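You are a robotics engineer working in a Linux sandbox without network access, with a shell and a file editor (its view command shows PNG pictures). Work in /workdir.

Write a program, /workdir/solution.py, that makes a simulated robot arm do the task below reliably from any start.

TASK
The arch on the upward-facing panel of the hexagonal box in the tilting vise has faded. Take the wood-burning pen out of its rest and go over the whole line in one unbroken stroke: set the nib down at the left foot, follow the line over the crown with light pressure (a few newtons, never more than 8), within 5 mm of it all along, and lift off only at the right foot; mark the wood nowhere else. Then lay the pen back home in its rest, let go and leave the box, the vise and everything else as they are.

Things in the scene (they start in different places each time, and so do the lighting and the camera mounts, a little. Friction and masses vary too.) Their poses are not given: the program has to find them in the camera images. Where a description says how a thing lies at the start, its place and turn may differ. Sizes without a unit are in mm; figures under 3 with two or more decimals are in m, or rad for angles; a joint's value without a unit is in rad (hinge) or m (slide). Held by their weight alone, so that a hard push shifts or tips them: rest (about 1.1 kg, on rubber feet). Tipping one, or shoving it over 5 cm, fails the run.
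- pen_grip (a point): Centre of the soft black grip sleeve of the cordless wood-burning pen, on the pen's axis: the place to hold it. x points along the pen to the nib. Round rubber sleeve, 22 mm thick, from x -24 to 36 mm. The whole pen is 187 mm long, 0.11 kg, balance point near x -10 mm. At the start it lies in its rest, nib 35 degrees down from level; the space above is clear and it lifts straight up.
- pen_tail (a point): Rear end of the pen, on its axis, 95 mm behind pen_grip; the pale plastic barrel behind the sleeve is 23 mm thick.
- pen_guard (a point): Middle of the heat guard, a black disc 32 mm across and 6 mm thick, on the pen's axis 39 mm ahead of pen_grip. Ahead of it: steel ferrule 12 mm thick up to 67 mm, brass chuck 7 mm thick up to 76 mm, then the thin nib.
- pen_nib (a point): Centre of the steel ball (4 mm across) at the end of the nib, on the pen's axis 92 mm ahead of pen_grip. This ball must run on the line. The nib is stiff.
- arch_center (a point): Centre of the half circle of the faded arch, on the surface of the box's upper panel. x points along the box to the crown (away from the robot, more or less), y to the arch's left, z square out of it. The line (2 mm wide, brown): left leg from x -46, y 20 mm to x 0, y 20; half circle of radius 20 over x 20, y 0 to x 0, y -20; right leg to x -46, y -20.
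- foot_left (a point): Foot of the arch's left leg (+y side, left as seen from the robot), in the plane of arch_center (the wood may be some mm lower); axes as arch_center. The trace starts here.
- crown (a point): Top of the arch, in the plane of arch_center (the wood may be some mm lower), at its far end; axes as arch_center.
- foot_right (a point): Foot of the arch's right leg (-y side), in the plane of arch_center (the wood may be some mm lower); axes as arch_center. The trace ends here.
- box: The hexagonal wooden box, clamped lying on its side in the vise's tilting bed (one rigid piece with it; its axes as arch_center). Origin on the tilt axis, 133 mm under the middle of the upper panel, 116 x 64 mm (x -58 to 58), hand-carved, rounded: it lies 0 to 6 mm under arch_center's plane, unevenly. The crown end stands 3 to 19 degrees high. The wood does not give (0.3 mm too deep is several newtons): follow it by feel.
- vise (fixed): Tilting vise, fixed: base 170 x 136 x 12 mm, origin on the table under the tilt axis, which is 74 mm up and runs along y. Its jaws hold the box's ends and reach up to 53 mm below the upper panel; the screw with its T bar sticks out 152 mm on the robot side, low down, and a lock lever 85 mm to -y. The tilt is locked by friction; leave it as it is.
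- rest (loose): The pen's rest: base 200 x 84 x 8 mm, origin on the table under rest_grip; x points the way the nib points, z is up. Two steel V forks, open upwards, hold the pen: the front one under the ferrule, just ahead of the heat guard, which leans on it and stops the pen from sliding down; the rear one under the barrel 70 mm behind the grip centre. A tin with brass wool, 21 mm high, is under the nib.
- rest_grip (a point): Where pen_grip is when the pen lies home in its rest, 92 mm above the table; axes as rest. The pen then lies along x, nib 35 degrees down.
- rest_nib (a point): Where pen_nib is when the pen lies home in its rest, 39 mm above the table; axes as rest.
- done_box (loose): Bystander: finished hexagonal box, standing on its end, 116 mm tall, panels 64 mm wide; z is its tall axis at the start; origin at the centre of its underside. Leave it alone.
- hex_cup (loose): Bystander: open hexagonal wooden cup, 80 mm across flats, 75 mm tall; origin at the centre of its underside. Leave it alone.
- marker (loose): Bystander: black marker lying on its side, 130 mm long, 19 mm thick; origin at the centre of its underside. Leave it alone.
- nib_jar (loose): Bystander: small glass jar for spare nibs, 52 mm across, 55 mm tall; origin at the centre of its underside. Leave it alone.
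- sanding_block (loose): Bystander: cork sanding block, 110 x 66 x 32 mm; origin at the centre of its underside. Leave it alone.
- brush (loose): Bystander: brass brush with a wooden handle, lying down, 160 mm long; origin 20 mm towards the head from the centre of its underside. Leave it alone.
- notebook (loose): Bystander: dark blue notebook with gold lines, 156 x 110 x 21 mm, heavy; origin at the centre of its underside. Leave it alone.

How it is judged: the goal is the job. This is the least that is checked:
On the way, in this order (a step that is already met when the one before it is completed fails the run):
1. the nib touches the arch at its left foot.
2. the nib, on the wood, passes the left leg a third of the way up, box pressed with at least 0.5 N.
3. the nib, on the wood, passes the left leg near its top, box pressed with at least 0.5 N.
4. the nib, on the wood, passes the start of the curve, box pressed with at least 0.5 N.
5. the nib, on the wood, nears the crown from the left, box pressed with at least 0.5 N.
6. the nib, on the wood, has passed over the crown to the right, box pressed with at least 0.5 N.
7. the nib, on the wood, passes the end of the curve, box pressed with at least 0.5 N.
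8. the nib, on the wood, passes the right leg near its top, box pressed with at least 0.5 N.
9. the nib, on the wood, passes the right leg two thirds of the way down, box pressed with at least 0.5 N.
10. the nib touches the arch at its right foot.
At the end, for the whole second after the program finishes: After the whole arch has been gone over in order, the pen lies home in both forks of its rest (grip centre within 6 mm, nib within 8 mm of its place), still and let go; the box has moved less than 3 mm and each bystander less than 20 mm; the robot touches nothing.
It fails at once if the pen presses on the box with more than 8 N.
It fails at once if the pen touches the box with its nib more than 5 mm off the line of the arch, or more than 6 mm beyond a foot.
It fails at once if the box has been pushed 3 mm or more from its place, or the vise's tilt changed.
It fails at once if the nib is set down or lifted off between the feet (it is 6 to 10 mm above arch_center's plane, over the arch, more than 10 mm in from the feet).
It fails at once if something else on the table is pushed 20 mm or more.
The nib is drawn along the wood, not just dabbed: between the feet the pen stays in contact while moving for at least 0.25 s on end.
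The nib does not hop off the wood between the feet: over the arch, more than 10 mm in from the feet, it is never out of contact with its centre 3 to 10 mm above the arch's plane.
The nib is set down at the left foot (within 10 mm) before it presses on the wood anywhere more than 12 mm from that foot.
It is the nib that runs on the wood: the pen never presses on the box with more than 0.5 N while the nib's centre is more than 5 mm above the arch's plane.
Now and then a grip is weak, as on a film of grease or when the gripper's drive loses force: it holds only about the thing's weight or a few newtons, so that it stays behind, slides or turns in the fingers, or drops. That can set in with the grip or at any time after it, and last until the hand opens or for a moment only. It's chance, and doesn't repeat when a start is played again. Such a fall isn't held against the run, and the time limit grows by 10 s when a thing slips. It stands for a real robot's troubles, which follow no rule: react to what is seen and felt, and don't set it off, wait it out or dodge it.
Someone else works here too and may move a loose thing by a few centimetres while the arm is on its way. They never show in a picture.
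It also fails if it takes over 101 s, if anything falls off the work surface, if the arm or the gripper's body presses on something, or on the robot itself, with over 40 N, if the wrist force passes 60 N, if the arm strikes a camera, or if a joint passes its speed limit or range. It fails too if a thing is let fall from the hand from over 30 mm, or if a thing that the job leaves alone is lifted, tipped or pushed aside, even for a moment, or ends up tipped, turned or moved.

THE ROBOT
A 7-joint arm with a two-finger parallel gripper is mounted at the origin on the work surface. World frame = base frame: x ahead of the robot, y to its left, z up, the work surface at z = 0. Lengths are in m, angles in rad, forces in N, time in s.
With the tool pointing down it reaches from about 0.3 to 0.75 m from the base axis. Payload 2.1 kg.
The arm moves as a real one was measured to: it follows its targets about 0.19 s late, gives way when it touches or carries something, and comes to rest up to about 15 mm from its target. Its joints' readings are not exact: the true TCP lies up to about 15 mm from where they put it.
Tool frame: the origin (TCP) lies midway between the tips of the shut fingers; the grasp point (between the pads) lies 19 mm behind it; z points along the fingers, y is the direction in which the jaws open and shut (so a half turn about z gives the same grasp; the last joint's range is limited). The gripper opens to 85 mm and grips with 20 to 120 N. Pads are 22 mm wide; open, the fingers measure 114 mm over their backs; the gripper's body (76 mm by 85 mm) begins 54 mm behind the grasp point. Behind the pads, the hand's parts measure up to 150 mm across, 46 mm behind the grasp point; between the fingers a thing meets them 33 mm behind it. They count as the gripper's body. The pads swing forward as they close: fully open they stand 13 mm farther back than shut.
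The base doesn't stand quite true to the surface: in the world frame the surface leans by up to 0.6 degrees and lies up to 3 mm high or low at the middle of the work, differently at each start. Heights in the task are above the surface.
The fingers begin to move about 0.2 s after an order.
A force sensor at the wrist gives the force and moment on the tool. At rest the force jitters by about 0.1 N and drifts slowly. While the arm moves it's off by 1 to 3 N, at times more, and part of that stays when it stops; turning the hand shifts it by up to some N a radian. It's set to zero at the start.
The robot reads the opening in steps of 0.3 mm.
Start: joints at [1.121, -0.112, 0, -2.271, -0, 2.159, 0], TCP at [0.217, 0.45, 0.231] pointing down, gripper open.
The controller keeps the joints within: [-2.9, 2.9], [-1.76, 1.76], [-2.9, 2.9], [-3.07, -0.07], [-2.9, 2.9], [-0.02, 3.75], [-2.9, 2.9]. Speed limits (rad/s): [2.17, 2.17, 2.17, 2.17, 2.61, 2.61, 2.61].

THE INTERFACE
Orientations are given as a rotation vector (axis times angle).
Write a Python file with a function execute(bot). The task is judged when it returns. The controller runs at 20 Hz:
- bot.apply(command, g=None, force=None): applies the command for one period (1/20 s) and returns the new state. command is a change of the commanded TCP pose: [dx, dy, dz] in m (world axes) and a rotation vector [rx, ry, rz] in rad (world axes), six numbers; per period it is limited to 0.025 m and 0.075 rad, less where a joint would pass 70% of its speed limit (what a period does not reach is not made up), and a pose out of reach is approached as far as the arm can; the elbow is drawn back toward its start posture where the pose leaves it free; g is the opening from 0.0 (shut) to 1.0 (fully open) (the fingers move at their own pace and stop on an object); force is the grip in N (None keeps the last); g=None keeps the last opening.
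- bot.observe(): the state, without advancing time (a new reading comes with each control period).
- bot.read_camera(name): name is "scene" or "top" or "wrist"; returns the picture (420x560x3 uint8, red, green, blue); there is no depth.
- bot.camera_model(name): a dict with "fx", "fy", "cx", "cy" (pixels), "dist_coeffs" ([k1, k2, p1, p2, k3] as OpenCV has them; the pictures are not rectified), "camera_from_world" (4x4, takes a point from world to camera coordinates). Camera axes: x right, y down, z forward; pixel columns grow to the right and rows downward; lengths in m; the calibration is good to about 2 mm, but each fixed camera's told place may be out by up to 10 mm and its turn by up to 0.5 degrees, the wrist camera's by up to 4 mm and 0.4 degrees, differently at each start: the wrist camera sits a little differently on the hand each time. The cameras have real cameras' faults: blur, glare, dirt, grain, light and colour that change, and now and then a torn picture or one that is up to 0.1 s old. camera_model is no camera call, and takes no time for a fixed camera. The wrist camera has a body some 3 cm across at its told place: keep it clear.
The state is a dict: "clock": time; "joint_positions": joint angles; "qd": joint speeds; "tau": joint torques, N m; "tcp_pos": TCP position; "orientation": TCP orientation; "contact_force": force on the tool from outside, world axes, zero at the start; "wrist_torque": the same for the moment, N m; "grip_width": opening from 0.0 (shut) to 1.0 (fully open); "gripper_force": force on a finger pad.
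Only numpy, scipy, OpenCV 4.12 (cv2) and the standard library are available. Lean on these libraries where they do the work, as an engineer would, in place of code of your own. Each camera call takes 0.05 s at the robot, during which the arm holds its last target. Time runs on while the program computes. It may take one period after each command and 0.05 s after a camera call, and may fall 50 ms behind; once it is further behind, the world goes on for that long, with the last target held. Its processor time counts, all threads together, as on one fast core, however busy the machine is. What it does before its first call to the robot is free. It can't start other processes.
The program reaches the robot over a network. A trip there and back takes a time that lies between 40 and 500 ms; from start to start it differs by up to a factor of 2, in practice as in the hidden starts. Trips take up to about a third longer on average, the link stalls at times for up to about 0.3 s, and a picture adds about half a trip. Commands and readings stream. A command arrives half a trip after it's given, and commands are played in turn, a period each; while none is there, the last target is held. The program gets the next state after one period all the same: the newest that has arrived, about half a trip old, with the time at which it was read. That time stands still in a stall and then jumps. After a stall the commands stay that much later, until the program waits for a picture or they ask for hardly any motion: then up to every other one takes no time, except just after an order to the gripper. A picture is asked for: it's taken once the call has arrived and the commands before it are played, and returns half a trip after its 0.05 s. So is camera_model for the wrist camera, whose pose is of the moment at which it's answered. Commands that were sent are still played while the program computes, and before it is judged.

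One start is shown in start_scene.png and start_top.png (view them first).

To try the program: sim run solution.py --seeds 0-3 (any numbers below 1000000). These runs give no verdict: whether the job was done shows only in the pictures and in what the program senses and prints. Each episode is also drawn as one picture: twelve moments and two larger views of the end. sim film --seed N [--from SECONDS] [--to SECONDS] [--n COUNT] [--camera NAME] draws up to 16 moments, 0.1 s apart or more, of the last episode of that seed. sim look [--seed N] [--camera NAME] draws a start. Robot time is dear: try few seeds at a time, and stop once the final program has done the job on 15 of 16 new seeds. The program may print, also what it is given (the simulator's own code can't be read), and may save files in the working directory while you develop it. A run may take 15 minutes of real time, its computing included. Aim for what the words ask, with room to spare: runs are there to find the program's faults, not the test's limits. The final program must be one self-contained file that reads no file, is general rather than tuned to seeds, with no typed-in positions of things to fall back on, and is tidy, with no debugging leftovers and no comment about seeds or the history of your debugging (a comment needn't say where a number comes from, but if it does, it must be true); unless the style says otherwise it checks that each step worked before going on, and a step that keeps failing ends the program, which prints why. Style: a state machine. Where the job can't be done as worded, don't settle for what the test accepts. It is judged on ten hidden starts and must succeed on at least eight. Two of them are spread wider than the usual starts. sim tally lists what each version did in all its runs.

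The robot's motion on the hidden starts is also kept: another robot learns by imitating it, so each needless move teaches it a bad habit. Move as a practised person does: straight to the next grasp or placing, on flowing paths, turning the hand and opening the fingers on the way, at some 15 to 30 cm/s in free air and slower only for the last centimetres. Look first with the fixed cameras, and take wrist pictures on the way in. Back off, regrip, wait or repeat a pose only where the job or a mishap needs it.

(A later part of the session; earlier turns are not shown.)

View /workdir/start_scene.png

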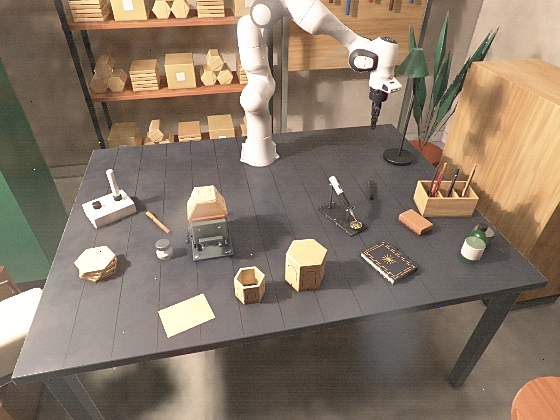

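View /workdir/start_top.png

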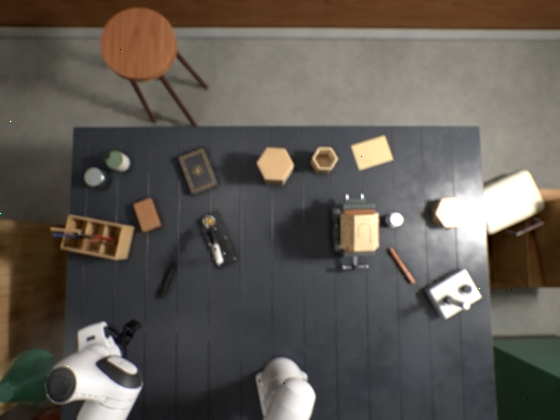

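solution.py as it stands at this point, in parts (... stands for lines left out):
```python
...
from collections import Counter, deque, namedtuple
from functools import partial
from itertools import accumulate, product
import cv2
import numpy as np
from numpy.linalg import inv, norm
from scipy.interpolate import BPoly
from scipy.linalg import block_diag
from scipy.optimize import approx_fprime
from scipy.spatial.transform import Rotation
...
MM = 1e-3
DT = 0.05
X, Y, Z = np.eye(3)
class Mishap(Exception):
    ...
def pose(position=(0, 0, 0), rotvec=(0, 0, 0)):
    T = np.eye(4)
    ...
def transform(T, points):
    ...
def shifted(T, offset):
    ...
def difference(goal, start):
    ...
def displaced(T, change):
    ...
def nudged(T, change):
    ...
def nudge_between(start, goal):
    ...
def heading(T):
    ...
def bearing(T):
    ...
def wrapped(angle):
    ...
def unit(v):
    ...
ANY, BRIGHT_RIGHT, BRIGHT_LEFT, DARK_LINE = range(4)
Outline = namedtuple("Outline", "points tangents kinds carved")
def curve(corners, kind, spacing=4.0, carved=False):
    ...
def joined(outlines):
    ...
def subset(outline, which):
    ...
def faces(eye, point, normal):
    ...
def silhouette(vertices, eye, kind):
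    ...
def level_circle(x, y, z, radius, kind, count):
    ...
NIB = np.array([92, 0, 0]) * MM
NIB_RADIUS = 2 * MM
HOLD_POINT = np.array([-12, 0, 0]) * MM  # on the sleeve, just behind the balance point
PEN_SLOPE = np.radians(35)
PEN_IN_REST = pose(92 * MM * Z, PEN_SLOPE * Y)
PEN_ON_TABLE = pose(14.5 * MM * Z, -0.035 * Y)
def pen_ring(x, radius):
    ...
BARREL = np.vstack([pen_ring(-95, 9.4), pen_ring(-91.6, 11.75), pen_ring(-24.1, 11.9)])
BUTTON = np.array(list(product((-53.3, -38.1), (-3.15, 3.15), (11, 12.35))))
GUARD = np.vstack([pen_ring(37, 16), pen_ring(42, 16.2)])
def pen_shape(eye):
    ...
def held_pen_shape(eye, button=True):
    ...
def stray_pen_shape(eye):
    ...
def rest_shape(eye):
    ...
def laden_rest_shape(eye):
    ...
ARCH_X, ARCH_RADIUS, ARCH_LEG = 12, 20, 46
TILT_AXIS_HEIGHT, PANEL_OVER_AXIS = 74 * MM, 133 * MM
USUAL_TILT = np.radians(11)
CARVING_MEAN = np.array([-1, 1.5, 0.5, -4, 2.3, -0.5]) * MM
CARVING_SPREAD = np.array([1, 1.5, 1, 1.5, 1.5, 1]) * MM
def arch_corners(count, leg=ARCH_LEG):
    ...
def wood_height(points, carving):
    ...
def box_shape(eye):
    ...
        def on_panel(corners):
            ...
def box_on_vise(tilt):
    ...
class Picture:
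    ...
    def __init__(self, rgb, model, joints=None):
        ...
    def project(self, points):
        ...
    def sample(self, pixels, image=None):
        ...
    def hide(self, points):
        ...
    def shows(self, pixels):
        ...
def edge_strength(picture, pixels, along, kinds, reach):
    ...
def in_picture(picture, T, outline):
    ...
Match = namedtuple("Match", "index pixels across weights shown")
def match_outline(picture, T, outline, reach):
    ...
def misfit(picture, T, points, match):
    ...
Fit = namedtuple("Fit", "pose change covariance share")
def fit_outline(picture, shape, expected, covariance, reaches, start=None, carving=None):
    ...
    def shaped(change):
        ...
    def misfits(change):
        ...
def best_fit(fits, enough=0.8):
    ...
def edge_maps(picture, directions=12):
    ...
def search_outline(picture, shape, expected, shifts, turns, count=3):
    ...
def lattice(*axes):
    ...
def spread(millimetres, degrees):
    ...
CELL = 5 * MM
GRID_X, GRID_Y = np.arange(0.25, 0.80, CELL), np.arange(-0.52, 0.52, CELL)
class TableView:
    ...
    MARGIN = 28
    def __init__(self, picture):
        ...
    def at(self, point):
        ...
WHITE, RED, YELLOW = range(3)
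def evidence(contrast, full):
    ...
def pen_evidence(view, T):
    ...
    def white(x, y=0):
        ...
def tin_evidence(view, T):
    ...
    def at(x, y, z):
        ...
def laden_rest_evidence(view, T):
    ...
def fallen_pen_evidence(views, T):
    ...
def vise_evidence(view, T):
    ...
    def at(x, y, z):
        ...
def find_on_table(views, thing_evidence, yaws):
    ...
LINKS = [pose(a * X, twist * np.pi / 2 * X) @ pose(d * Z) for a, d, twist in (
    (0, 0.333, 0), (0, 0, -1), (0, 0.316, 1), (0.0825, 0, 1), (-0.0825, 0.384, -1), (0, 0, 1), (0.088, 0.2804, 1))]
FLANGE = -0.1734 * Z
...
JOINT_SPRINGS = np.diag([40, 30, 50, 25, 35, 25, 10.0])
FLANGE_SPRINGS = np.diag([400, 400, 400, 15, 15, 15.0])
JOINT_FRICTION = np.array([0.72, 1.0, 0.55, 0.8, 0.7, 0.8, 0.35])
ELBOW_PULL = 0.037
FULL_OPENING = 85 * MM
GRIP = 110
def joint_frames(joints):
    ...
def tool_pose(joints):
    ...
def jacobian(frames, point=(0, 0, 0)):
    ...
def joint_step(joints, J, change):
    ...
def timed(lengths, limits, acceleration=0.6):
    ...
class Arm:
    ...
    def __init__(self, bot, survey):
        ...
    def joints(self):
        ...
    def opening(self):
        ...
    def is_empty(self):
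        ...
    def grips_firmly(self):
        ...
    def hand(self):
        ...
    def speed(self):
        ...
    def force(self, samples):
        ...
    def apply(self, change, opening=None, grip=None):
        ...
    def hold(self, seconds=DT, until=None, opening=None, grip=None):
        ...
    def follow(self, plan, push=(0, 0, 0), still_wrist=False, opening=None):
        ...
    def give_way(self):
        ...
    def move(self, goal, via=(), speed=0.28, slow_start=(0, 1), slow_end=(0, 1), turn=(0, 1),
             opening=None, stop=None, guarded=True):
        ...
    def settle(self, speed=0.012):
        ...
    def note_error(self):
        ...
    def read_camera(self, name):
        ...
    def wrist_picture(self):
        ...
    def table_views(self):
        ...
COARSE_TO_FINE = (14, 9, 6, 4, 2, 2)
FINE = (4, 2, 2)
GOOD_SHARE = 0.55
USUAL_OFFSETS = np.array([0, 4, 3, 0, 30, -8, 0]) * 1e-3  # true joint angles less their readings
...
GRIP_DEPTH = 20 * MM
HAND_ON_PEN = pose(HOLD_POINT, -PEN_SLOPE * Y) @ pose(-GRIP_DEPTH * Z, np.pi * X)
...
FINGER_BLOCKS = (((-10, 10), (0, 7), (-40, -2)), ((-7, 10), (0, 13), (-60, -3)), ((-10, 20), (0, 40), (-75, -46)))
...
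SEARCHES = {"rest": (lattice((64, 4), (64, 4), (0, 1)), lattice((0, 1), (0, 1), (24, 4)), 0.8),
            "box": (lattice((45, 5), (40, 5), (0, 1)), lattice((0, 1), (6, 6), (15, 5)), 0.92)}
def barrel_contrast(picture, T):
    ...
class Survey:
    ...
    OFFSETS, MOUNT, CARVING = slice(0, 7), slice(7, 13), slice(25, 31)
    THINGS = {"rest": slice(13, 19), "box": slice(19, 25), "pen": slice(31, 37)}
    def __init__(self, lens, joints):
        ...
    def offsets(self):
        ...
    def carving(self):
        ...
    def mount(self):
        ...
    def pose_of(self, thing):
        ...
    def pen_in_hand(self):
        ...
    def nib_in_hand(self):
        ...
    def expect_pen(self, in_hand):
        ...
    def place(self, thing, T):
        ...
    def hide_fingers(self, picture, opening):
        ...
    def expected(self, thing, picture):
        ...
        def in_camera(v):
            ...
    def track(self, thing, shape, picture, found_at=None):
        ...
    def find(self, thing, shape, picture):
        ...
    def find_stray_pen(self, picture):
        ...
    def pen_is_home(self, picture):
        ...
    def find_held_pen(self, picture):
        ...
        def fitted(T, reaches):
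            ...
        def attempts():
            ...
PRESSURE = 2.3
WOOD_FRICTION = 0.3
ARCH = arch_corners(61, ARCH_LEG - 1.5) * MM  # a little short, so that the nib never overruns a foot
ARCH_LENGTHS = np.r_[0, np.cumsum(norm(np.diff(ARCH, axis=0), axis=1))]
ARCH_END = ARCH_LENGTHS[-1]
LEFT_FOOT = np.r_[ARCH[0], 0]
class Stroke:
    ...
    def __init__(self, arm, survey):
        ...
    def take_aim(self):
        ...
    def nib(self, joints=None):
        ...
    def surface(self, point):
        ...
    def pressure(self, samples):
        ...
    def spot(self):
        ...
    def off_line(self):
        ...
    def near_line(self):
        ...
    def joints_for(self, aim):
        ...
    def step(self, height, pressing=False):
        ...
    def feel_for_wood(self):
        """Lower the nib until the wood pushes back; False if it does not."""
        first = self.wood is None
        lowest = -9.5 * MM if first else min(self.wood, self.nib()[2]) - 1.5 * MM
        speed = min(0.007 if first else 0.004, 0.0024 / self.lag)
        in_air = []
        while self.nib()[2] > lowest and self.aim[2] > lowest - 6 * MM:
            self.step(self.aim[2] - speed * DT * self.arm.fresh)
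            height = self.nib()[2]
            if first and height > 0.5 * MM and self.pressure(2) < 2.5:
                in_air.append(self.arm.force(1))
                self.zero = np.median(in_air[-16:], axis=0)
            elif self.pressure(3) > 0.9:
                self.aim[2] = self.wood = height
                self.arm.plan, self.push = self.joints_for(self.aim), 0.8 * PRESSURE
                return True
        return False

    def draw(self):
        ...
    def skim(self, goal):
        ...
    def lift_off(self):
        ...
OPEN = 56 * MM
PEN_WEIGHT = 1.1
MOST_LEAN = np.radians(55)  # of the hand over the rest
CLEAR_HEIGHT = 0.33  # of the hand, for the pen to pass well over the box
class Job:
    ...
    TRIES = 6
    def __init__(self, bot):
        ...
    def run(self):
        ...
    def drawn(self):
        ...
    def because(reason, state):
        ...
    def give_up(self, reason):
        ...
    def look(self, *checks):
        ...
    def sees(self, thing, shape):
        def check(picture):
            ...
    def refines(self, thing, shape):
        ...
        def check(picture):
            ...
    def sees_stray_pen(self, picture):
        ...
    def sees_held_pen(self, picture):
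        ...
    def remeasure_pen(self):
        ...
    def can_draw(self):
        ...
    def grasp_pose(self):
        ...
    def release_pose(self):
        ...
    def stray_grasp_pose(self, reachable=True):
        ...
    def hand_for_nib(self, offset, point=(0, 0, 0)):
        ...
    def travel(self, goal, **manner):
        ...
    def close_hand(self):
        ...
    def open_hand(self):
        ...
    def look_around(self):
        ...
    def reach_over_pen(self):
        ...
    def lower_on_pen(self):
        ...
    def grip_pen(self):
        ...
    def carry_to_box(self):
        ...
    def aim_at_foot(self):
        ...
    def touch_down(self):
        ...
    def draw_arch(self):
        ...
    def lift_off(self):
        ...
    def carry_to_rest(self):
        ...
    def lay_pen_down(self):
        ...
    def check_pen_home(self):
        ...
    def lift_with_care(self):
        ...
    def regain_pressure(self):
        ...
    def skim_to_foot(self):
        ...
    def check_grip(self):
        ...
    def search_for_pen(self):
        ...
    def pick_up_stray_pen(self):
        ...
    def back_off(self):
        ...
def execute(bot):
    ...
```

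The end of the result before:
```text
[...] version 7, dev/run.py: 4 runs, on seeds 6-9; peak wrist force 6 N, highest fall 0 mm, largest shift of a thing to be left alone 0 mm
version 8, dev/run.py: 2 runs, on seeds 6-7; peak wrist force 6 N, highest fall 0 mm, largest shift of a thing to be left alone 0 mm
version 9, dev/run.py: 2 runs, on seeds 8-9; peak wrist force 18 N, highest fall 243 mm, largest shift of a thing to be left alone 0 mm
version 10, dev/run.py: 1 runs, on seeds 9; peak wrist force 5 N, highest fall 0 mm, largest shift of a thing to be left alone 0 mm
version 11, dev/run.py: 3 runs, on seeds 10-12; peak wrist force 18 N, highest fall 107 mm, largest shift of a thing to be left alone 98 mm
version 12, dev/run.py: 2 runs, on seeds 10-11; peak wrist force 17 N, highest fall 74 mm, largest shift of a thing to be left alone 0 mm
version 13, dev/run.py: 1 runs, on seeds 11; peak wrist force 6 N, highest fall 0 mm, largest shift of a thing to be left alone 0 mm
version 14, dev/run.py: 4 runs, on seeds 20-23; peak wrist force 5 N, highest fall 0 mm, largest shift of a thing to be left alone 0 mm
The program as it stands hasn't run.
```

```bash
cd /workdir && sed -i 's/lowest = -9.5 \* MM if first/lowest = -11 * MM if first/' src/g_job.py && cat src/*.py > solution.py && python3 - <<'P'
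import ast,re
src=open('solution.py').read()
t=ast.parse(src)
names=set()
for n in ast.walk(t):
    if isinstance(n,(ast.FunctionDef,ast.ClassDef)): names.add(n.name)
    elif isinstance(n,ast.Name) and isinstance(n.ctx,ast.Store): names.add(n.id)
    elif isinstance(n,ast.Attribute) and isinstance(n.ctx,ast.Store): names.add(n.attr)
    elif isinstance(n,ast.alias): names.add(n.asname or n.name)
    elif isinstance(n,ast.arg): names.add(n.arg)
print([n for n in names if len(re.findall(r'\b'+re.escape(n)+r'\b',src))<2])
P
grep -n -i -E "seed|debug|open\(|TODO|pickle" solution.py; cat src/b0_curves.py src/b1_shapes.py src/c_fit.py src/d_find.py | head -c 29000
```

```bash
cd /workdir && sim run solution.py --seeds 24-27 2>&1 | tee -a data/final.txt
```

```text
['execute']
# ---------------------------------------------------------------- outlines (drawn in mm)

# Kinds of edge. Left and right are as seen in the picture when going along the curve.
ANY, BRIGHT_RIGHT, BRIGHT_LEFT, DARK_LINE = range(4)
Outline = namedtuple("Outline", "points tangents kinds carved")


def curve(corners, kind, spacing=4.0, carved=False):
    """Outline points spread along a polyline, at least one on each of its pieces."""
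    corners = np.array(corners, float)
    pieces = np.diff(corners, axis=0)
    counts = np.maximum(np.round(norm(pieces, axis=1) / spacing), 1).astype(int)
    piece = np.repeat(np.arange(len(pieces)), counts)
    part = np.concatenate([(np.arange(n) + 0.5) / n for n in counts])
    return Outline((corners[piece] + part[:, None] * pieces[piece]) * MM, unit(pieces)[piece],
                   np.full(len(piece), kind), np.full(len(piece), carved))


def joined(outlines):
    return Outline(*(np.concatenate(field) for field in zip(*outlines)))


def subset(outline, which):
    return Outline(*(field[which] for field in outline))


def faces(eye, point, normal):
    """Whether a face through a point (mm) is turned clearly towards the eye (m)."""
    return unit(eye / MM - point) @ normal > 0.12


def silhouette(vertices, eye, kind):
    """Outline of the convex body with these vertices, running clockwise as seen from the eye."""
    rays = vertices - eye / MM
    ahead = unit(rays.mean(0))
    right = unit(np.cross(ahead, np.eye(3)[np.argmin(abs(ahead))]))
    flat = np.c_[rays @ right, rays @ np.cross(ahead, right)] / (rays @ ahead)[:, None]
    hull = cv2.convexHull(np.float32(1000 * flat), returnPoints=False).ravel()
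    return curve(vertices[np.r_[hull, hull[0]]], kind, 2.5)


def level_circle(x, y, z, radius, kind, count):
    a = np.linspace(0, 2 * np.pi, count + 1)
    return curve(np.c_[x + radius * np.cos(a), y + radius * np.sin(a), np.full(count + 1, z)], kind, 100)


# The pen, in the axes of pen_grip. Its round parts are twelve-sided.
NIB = np.array([92, 0, 0]) * MM
NIB_RADIUS = 2 * MM
HOLD_POINT = np.array([-12, 0, 0]) * MM  # on the sleeve, just behind the balance point
PEN_SLOPE = np.radians(35)
PEN_IN_REST = pose(92 * MM * Z, PEN_SLOPE * Y)
PEN_ON_TABLE = pose(14.5 * MM * Z, -0.035 * Y)


def pen_ring(x, radius):
    a = np.arange(12) * np.pi / 6
    return np.c_[np.full(12, x), radius * np.sin(a), radius * np.cos(a)]


BARREL = np.vstack([pen_ring(-95, 9.4), pen_ring(-91.6, 11.75), pen_ring(-24.1, 11.9)])
BUTTON = np.array(list(product((-53.3, -38.1), (-3.15, 3.15), (11, 12.35))))
GUARD = np.vstack([pen_ring(37, 16), pen_ring(42, 16.2)])


def pen_shape(eye):
    guard = silhouette(GUARD, eye, ANY)
    return joined([silhouette(BARREL, eye, BRIGHT_RIGHT), silhouette(BUTTON, eye, BRIGHT_LEFT),
                   subset(guard, guard.points[:, 1:] @ unit(eye[1:]) > 5 * MM)])


def held_pen_shape(eye, button=True):
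    """The pen against any background, with the bit of its guard that shows between the fingers."""
    guard = silhouette(GUARD, eye, ANY)
    guard = subset(guard, (guard.points[:, 1] < -2 * MM) & (guard.points[:, 2] > 3 * MM))
    return joined([silhouette(BARREL, eye, ANY), guard] + [silhouette(BUTTON, eye, BRIGHT_LEFT)] * button)


def stray_pen_shape(eye):
    """The pen rolled any way round: no button, but the sides of its sleeve, guard and ferrule."""
    barrel, guard = silhouette(BARREL, eye, BRIGHT_RIGHT), silhouette(GUARD, eye, ANY)
    ends = subset(barrel, abs(barrel.tangents[:, 0]) < 0.9)  # counted twice: little else places it lengthwise
    parts = [barrel, ends, subset(guard, guard.points[:, 1:] @ unit(eye[1:]) > -5 * MM)]
    for start, end, radius in ((-20, 30, 11), (48, 67, 6)):
        part = silhouette(np.vstack([pen_ring(start, radius), pen_ring(end, radius)]), eye, ANY)
        parts.append(subset(part, np.flatnonzero(abs(part.tangents[:, 0]) > 0.9)[::2]))
    return joined(parts)


def rest_shape(eye):
    parts = [level_circle(78.7, 0, 21, 22.5, BRIGHT_LEFT, 20)]
    for side in (-1, 1):
        parts += [curve([(-89, side * 41.4, 7), (99, side * 41.4, 7)], ANY, 6),
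                  curve([(4.8 + side * 100, -37, 7), (4.8 + side * 100, 37, 7)], ANY, 6)]
        parts += [level_circle(x, side * 32.7, 7, 3.15, BRIGHT_LEFT, 8) for x in (-86.3, 0.4)]
    return joined(parts)


def laden_rest_shape(eye):
    pen = pen_shape(transform(inv(PEN_IN_REST), eye))
    pen = pen._replace(points=transform(PEN_IN_REST, pen.points), tangents=pen.tangents @ PEN_IN_REST[:3, :3].T)
    return joined([rest_shape(eye), pen])


# The box, in the axes of arch_center, with the origin over the middle of the upper panel.
ARCH_X, ARCH_RADIUS, ARCH_LEG = 12, 20, 46
TILT_AXIS_HEIGHT, PANEL_OVER_AXIS = 74 * MM, 133 * MM
USUAL_TILT = np.radians(11)
CARVING_MEAN = np.array([-1, 1.5, 0.5, -4, 2.3, -0.5]) * MM
CARVING_SPREAD = np.array([1, 1.5, 1, 1.5, 1.5, 1]) * MM


def arch_corners(count, leg=ARCH_LEG):
    """The arch from its left foot to its right, with this many corners on the half circle."""
    a = np.linspace(0, np.pi, count)
    return np.r_[[(ARCH_X - leg, ARCH_RADIUS)],
                 np.c_[ARCH_X + ARCH_RADIUS * np.sin(a), ARCH_RADIUS * np.cos(a)],
                 [(ARCH_X - leg, -ARCH_RADIUS)]]


def wood_height(points, carving):
    """Height of the carved panel, taken as a quadratic surface, at the x and y of these points."""
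    x, y = points[..., 0] / (58 * MM), points[..., 1] / (32 * MM)
    return np.stack([np.ones_like(x), x, y, x * x, x * y, y * y], -1) @ carving


def box_shape(eye):
    """Edges of the box and the vise's near jaw, and the marks burnt into the panels."""
    parts = [curve(np.c_[arch_corners(17), np.zeros(19)], DARK_LINE, 2.5, carved=True),
             curve([(44.5, -29, 0), (44.5, 29, 0)], DARK_LINE, carved=True)]
    parts += [curve([(x, -29, 0), (x, 29, 0)], ANY, 6, carved=True) for x in (-58.2, 58.2)]
    parts += [curve([(x + depth, -y, z), (x, -y, z), (x, y, z), (x + depth, y, z)], ANY, 5)
              for x, y, z, depth in ((-70.5, 51.7, -59, 10), (-87.9, 53.9, -67, 15))]
    for side in (-1, 1):
        def on_panel(corners):
            return np.array([(x, side * (64.2 - 0.5 * up), -62 + 0.866 * up) for x, up in corners])

        shown = faces(eye, on_panel([(0, 32)])[0], np.array([0, 0.866 * side, 0.5]))
        if shown or faces(eye, -58 * X, -X):
            parts += [curve(on_panel([(-58.2, 57), (-58.2, 0)]), ANY)]
        if shown:
            parts += [curve(on_panel([(-58.2, 0), (58.2, 0), (58.2, 57)]), ANY),
                      curve(on_panel(arch_corners(13) + (0, 32)), DARK_LINE),
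                      curve(on_panel([(44.5, 3), (44.5, 57)]), DARK_LINE),
                      curve(on_panel([(-56, 29), (-48.3, 29), (-48.3, 35), (-56, 35), (-56, 29)]), ANY, 3)]
    return joined(parts)


def box_on_vise(tilt):
    return pose(TILT_AXIS_HEIGHT * Z, -tilt * Y) @ pose(PANEL_OVER_AXIS * Z)


# ---------------------------------------------------------------- fitting outlines to pictures

class Picture:
    """A camera picture with its lens model; a wrist picture also has the joint readings."""

    def __init__(self, rgb, model, joints=None):
        self.rgb = cv2.GaussianBlur(rgb.astype(np.float32), (0, 0), 0.7)
        self.K = np.array([[model["fx"], 0, model["cx"]], [0, model["fy"], model["cy"]], [0, 0, 1]])
        self.dist = np.array(model["dist_coeffs"], float)
        self.from_world = np.array(model["camera_from_world"], float)
        self.joints = joints
        washed_out = cv2.inRange(self.rgb, (246,) * 3, (256,) * 3) // 255
        self.hidden = cv2.erode(washed_out, np.ones((9, 9), np.uint8))

    def project(self, points):
        """Pixels of points in camera axes (cv2.projectPoints without its costly derivatives)."""
        x, y = (points[..., i] / np.maximum(points[..., 2], 0.01) for i in (0, 1))
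        k1, k2, p1, p2, k3 = self.dist
        r2 = np.minimum(x * x + y * y, 1.0)
        radial = 1 + r2 * (k1 + r2 * (k2 + r2 * k3))
        u = x * radial + 2 * p1 * x * y + p2 * (r2 + 2 * x * x)
        v = y * radial + 2 * p2 * x * y + p1 * (r2 + 2 * y * y)
        return np.stack([u * self.K[0, 0] + self.K[0, 2], v * self.K[1, 1] + self.K[1, 2]], -1)

    def sample(self, pixels, image=None):
        image = self.rgb if image is None else image
        return cv2.remap(image, pixels.astype(np.float32), None, cv2.INTER_LINEAR,
                         borderMode=cv2.BORDER_REPLICATE)

    def hide(self, points):
        """Mark what lies behind the convex body with these corners, in camera axes, as not shown."""
        polygon = cv2.convexHull(np.int32(self.project(points)))
        cv2.fillPoly(self.hidden, [polygon], 1)
        cv2.polylines(self.hidden, [polygon], True, 1, 9)

    def shows(self, pixels):
        rows, cols = self.hidden.shape
        inner = np.clip(pixels, 3, [cols - 4, rows - 4])
        return (inner == pixels).all(1) & (self.hidden[inner[:, 1].astype(int), inner[:, 0].astype(int)] == 0)


def edge_strength(picture, pixels, along, kinds, reach):
    """How strongly each outline point's kind of edge shows at every whole pixel across the outline."""
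    across = np.c_[-along[:, 1], along[:, 0]]
    steps = np.arange(-reach - 3, reach + 4)
    grid = pixels[:, None] + steps[:, None] * across[:, None]
    colour = sum(picture.sample(grid + s * along[:, None]) for s in (-1.5, 0, 1.5)) / 3
    grey = colour.mean(2)
    rise = grey[:, 4:-2] - grey[:, 2:-4]
    change = np.sqrt(((colour[:, 4:-2] - colour[:, 2:-4]) ** 2).mean(2))
    left, right = grey[:, :-6], grey[:, 6:]
    dip = (left + right) / 2 - grey[:, 3:-3] - 0.3 * abs(left - right)
    return np.maximum(np.choose(kinds[:, None], [change, rise, -rise, dip]), 0), across


def in_picture(picture, T, outline):
    """Indices, pixels and directions of the outline points that the picture shows."""
    points = transform(T, outline.points)
    pixels = picture.project(points)
    along = unit(picture.project(points + 1e-4 * outline.tangents @ T[:3, :3].T) - pixels)
    index = np.flatnonzero(picture.shows(pixels) & (points[:, 2] > 0.02))
    return index, pixels[index], along[index]


Match = namedtuple("Match", "index pixels across weights shown")


def match_outline(picture, T, outline, reach):
    """For each outline point, the likeliest edge within reach pixels of where pose T puts it."""
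    index, pixels, along = in_picture(picture, T, outline)
    if len(index) == 0:
        return Match(index, pixels, along, np.zeros(0), 0)
    strength, across = edge_strength(picture, pixels, along, outline.kinds[index], reach + 1)
    before, here, after = strength[:, :-2], strength[:, 1:-1], strength[:, 2:]
    steps = np.arange(-reach, reach + 1)
    merit = np.sqrt(here) * (here >= before) * (here > after) * np.exp(-0.7 * (steps / reach) ** 2)
    best = np.arange(len(index)), merit.argmax(1)
    a, b, c = before[best], here[best], after[best]
    offset = steps[best[1]] + 0.5 * (c - a) / np.maximum(2 * b - a - c, 1e-6)
    found = (merit[best] > 0) & (b > 5)
    return Match(index[found], (pixels + offset[:, None] * across)[found], across[found],
                 (b / (b + 10))[found], len(index))


def misfit(picture, T, points, match):
    return ((picture.project(transform(T, points[match.index])) - match.pixels) * match.across).sum(1)


Fit = namedtuple("Fit", "pose change covariance share")


def fit_outline(picture, shape, expected, covariance, reaches, start=None, carving=None):
    """Lay a shape's outline on the picture's edges, weighing them against what is expected.

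    The unknowns are a nudge of the expected pose (in camera axes) and, with a carving, a change of that.
    The share in the result tells how much of the shown outline ends up on an edge.
    """
    def shaped(change):
        if carving is None:
            return outline
        lift = outline.carved * wood_height(outline.points, carving + change[6:])
        return outline._replace(points=outline.points + np.outer(lift, Z))

    def misfits(change):
        return misfit(picture, nudged(expected, change), shaped(change).points, match)

    prior = information = inv(covariance)
    change = np.zeros(len(prior))
    if start is not None:
        change[:6] = nudge_between(expected, start)
    outline = shape(inv(nudged(expected, change))[:3, 3])
    for reach in reaches:
        match = match_outline(picture, nudged(expected, change), shaped(change), reach)
        if len(match.index) < 10:
            return Fit(expected, change, covariance, 0.0)
        r, J = misfits(change), approx_fprime(change, misfits, 1e-6)
        step = np.zeros(len(prior))
        for scale in np.geomspace(reach, 0.5 + 0.12 * reach, 6):
            weighted = J.T * (0.5 * match.weights / (1 + ((r + J @ step) / scale) ** 2) ** 1.5)
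            information = weighted @ J + prior
            step = -np.linalg.solve(information, weighted @ r + prior @ change)
        change = change + step
    share = (abs(misfits(change)) < 1.3).sum() / max(match.shown, 45)
    return Fit(nudged(expected, change), change, inv(information), share)


def best_fit(fits, enough=0.8):
    """The first of these fits that is plainly right, or else the best of them."""
    tried = []
    for fit in fits:
        tried.append(fit)
        if fit.share > enough:
            break
    return max(tried, key=lambda fit: fit.share)


def edge_maps(picture, directions=12):
    """Half-size maps, by kind of edge and direction across it, of how clear an edge lies near each pixel."""
    grey = cv2.pyrDown(picture.rgb.mean(2))
    size, angle = cv2.cartToPolar(cv2.Sobel(grey, -1, 1, 0), cv2.Sobel(grey, -1, 0, 1))
    clear = size ** 2 / (size ** 2 + (3 * np.median(size) + 15) ** 2)
    hidden = picture.hidden[::2, ::2] > 0
    clear[hidden] = 0
    rising = []
    for k in range(directions):
        along = np.maximum(np.cos(angle - np.float32(2 * np.pi * k / directions)), 0) ** 8
        rising.append(cv2.blur(cv2.dilate(clear * along, np.ones((3, 3), np.uint8)), (3, 3)))
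    rising = np.array(rising)
    rising[:, hidden] = rising[:, [0, -1]] = rising[:, :, [0, -1]] = 0.2  # unseen: neither for nor against
    falling = np.roll(rising, directions // 2, axis=0)
    return np.array([np.maximum(rising, falling), rising, falling, np.minimum(rising, falling)])


def search_outline(picture, shape, expected, shifts, turns, count=3):
    """The few best distinct poses among all these shifts and turns of the expected one."""
    maps = edge_maps(picture)
    _, directions, rows, cols = maps.shape
    found = []
    for turn in turns:
        T = expected @ pose(rotvec=turn)
        outline = shape(inv(T)[:3, 3])
        outline = subset(outline, slice(None, None, 1 + len(outline.points) // 130))
        points = transform(T, outline.points)
        along = picture.project(points + 1e-4 * outline.tangents @ T[:3, :3].T) - picture.project(points)
        way = np.round(np.arctan2(along[:, 0], -along[:, 1]) * directions / (2 * np.pi)).astype(int) % directions
        pixels = (picture.project(points + (shifts @ expected[:3, :3].T)[:, None]) / 2 + 0.5).astype(int)
        scores = maps[outline.kinds, way, pixels[..., 1].clip(0, rows - 1), pixels[..., 0].clip(0, cols - 1)].mean(1)
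        found.append((scores.max(), expected @ pose(shifts[scores.argmax()], turn)))
    return [T for _, T in sorted(found, key=lambda f: -f[0])[:count]]


def lattice(*axes):
    """All triples of values; each axis is given as (half range, step)."""
    values = [step * np.arange(-round(half / step), round(half / step) + 1) for half, step in axes]
    return np.stack(np.meshgrid(*values), -1).reshape(-1, 3)


def spread(millimetres, degrees):
    """Covariance of a pose with these standard deviations along and about its axes."""
    return np.diag(np.r_[np.array(millimetres) * MM, np.radians(degrees)] ** 2)


# ---------------------------------------------------------------- finding things with the fixed cameras

CELL = 5 * MM
GRID_X, GRID_Y = np.arange(0.25, 0.80, CELL), np.arange(-0.52, 0.52, CELL)


class TableView:
    """Looks up a fixed camera's picture for every place on the table at which a thing might stand."""
    MARGIN = 28

    def __init__(self, picture):
        self.picture = picture
        red, green, blue = cv2.split(picture.rgb)
        self.channels = cv2.merge([np.minimum(red, blue), red, (red + green) / 2 - blue])
        self.layers = {}

    def at(self, point):
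        """Whiteness, redness and yellowness seen at this offset from every grid place."""
        m, level = self.MARGIN, round(point[2] / (4 * MM))
        if level not in self.layers:
            x, y = np.meshgrid(*(np.float32(g[0] + CELL * np.arange(-m, len(g) + m)) for g in (GRID_X, GRID_Y)),
                               indexing="ij")
            seen = transform(np.float32(self.picture.from_world), np.dstack([x, y, np.full_like(x, level * 4 * MM)]))
            self.layers[level] = np.array(cv2.split(self.picture.sample(self.picture.project(seen), self.channels)))
        i, j = m + round(point[0] / CELL), m + round(point[1] / CELL)
        return self.layers[level][:, i:i + len(GRID_X), j:j + len(GRID_Y)]


WHITE, RED, YELLOW = range(3)


def evidence(contrast, full):
    return np.clip(contrast / full, -1, 1)


def pen_evidence(view, T):
    """A pale barrel of the right size with a dark sleeve ahead of it."""
    def white(x, y=0):
        return view.at(transform(T, np.array([x, y, 0]) * MM))[WHITE]

    spots = (-84, -72, -60, -32)
    barrel = sum(white(x) for x in spots) / len(spots)
    ridge = sum(evidence(white(x) - np.maximum(white(x, -24), white(x, 24)), 70) for x in spots) / len(spots)
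    sleeve = evidence(barrel - np.maximum.reduce([white(x) for x in (-5, 10, 25)]), 130)
    return 0.45 * ridge + 0.4 * sleeve + 0.15 * evidence(barrel - white(-116), 70)


def tin_evidence(view, T):
    """Brass wool on a dark base."""
    def at(x, y, z):
        return view.at(transform(T, np.array([x, y, z]) * MM))

    wool = sum(at(79 + x, y, 20) for x, y in ((8, 0), (0, 8), (0, -8))) / 3
    around = np.maximum.reduce([at(x, y, 8) for x, y in ((79, 40), (79, -40), (122, 0), (25, 28), (25, -28))])
    return 0.6 * evidence(wool[YELLOW] - around[YELLOW], 35) + 0.4 * evidence(wool[RED] - around[RED], 60)


def laden_rest_evidence(view, T):
    return 0.7 * pen_evidence(view, T @ PEN_IN_REST) + 0.3 * tin_evidence(view, T)


def fallen_pen_evidence(views, T):
    """A pen lying where none seemed to lie in the same camera's earlier view."""
    now, before = (pen_evidence(view, T @ PEN_ON_TABLE) for view in views)
    return now - np.maximum(before, 0)


def vise_evidence(view, T):
    """Bright wood all over the box's upper half, with the darker vise beyond its ends."""
    def at(x, y, z):
        return view.at(transform(T @ box_on_vise(USUAL_TILT), np.array([x, y, z]) * MM))

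    wood = [at(x, y, z) for x in (-48, 0, 48) for y, z in ((-53, -56), (-24, -8), (24, -8), (53, -56))]
    around = [at(x, y, z) for x in (-80, 82) for y, z in ((-45, -64), (0, -64), (45, -64))]
    around += [at(x, y, -56) for x in (-45, 0, 45) for y in (-78, 78)]
    middle = (sum(w[RED] for w in wood) + sum(a[RED] for a in around)) / (len(wood) + len(around))
    contrast = sum(evidence(w[RED] - middle, 30) for w in wood) + sum(evidence(middle - a[RED], 30) for a in around)
    warmth = evidence(sum(w[YELLOW] for w in wood) / len(wood), 25)
    return 0.8 * contrast / (len(wood) + len(around)) + 0.2 * warmth


def find_on_table(views, thing_evidence, yaws):
    """The level pose on the table that the cameras together favour most, and its score out of 1."""
    scores = np.array([[thing_evidence(view, pose(rotvec=yaw * Z)) for yaw in yaws] for view in views], np.float32)
    leeway = np.ones((5, 5), np.uint8)  # the cameras' calibrations disagree by a few cells
    total = np.mean([[0.8 * cv2.dilate(s, leeway) + 0.2 * cv2.blur(s, (3, 3)) for s in view] for view in scores], 0)
    k, i, j = np.unravel_index(total.argmax(), total.shape)
    return pose((GRID_X[i], GRID_Y[j], 0), yaws[k] * Z), total[k, i, j]
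```

```text
seed 24: ran (49.14 s, 0.8 s of it while the program computed)
  peaks (forces smoothed over 0.04 s; joint_speed as a share of its limit): {'wrist_N': 2.8, 'joint_speed': 0.48}
  printed:
      0.1 s  look around
      0.6 s  reach over pen
      4.1 s  lower on pen
      6.6 s  grip pen
      7.9 s  carry to box
     11.0 s  aim at foot
     13.3 s  touch down
     16.5 s  draw arch
             drawn with up to 3.3 N, up to 1.7 mm off the line
     39.1 s  lift off
     39.6 s  carry to rest
     42.7 s  lay pen down
     46.1 s  check pen home
    Done: the arch is drawn and the pen lies home.
seed 25: ran (46.75 s, 0.6 s of it while the program computed)
  peaks (forces smoothed over 0.04 s; joint_speed as a share of its limit): {'wrist_N': 7.09, 'joint_speed': 0.47}
  printed:
      0.1 s  look around
      0.5 s  reach over pen
      4.3 s  lower on pen
      6.7 s  grip pen
      8.0 s  carry to box
     10.4 s  aim at foot
     12.5 s  touch down
     15.3 s  draw arch
             drawn with up to 5.2 N, up to 1.2 mm off the line
     37.9 s  lift off
     38.4 s  carry to rest
     41.4 s  lay pen down
     43.8 s  check pen home
    Done: the arch is drawn and the pen lies home.
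seed 26: ran (49.47 s, 0.82 s of it while the program computed)
  peaks (forces smoothed over 0.04 s; joint_speed as a share of its limit): {'wrist_N': 5.06, 'joint_speed': 0.25}
  printed:
      0.1 s  look around
      0.6 s  reach over pen
      5.0 s  lower on pen
      7.5 s  grip pen
      8.8 s  carry to box
     11.8 s  aim at foot
     14.2 s  touch down
     17.3 s  draw arch
             drawn with up to 3.8 N, up to 1.1 mm off the line
     39.9 s  lift off
     40.3 s  carry to rest
     43.7 s  lay pen down
     46.4 s  check pen home
    Done: the arch is drawn and the pen lies home.
seed 27: ran (49.08 s, 1.68 s of it while the program computed)
  peaks (forces smoothed over 0.04 s; joint_speed as a share of its limit): {'wrist_N': 9.67, 'joint_speed': 0.41}
  printed:
      0.1 s  look around
      0.6 s  reach over pen
      4.3 s  lower on pen
      7.0 s  grip pen
      8.3 s  carry to box
     11.3 s  aim at foot
     13.9 s  touch down
     16.7 s  draw arch
             drawn with up to 4.2 N, up to 1.7 mm off the line
     39.3 s  lift off
     39.7 s  carry to rest
     42.8 s  lay pen down
     46.1 s  check pen home
    Done: the arch is drawn and the pen lies home.
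seed 24 drawn, picture: /workdir/pics/film_44_24.png
seed 25 drawn, picture: /workdir/pics/film_44_25.png
seed 26 drawn, picture: /workdir/pics/film_44_26.png
seed 27 drawn, picture: /workdir/pics/film_44_27.png
4 run
```

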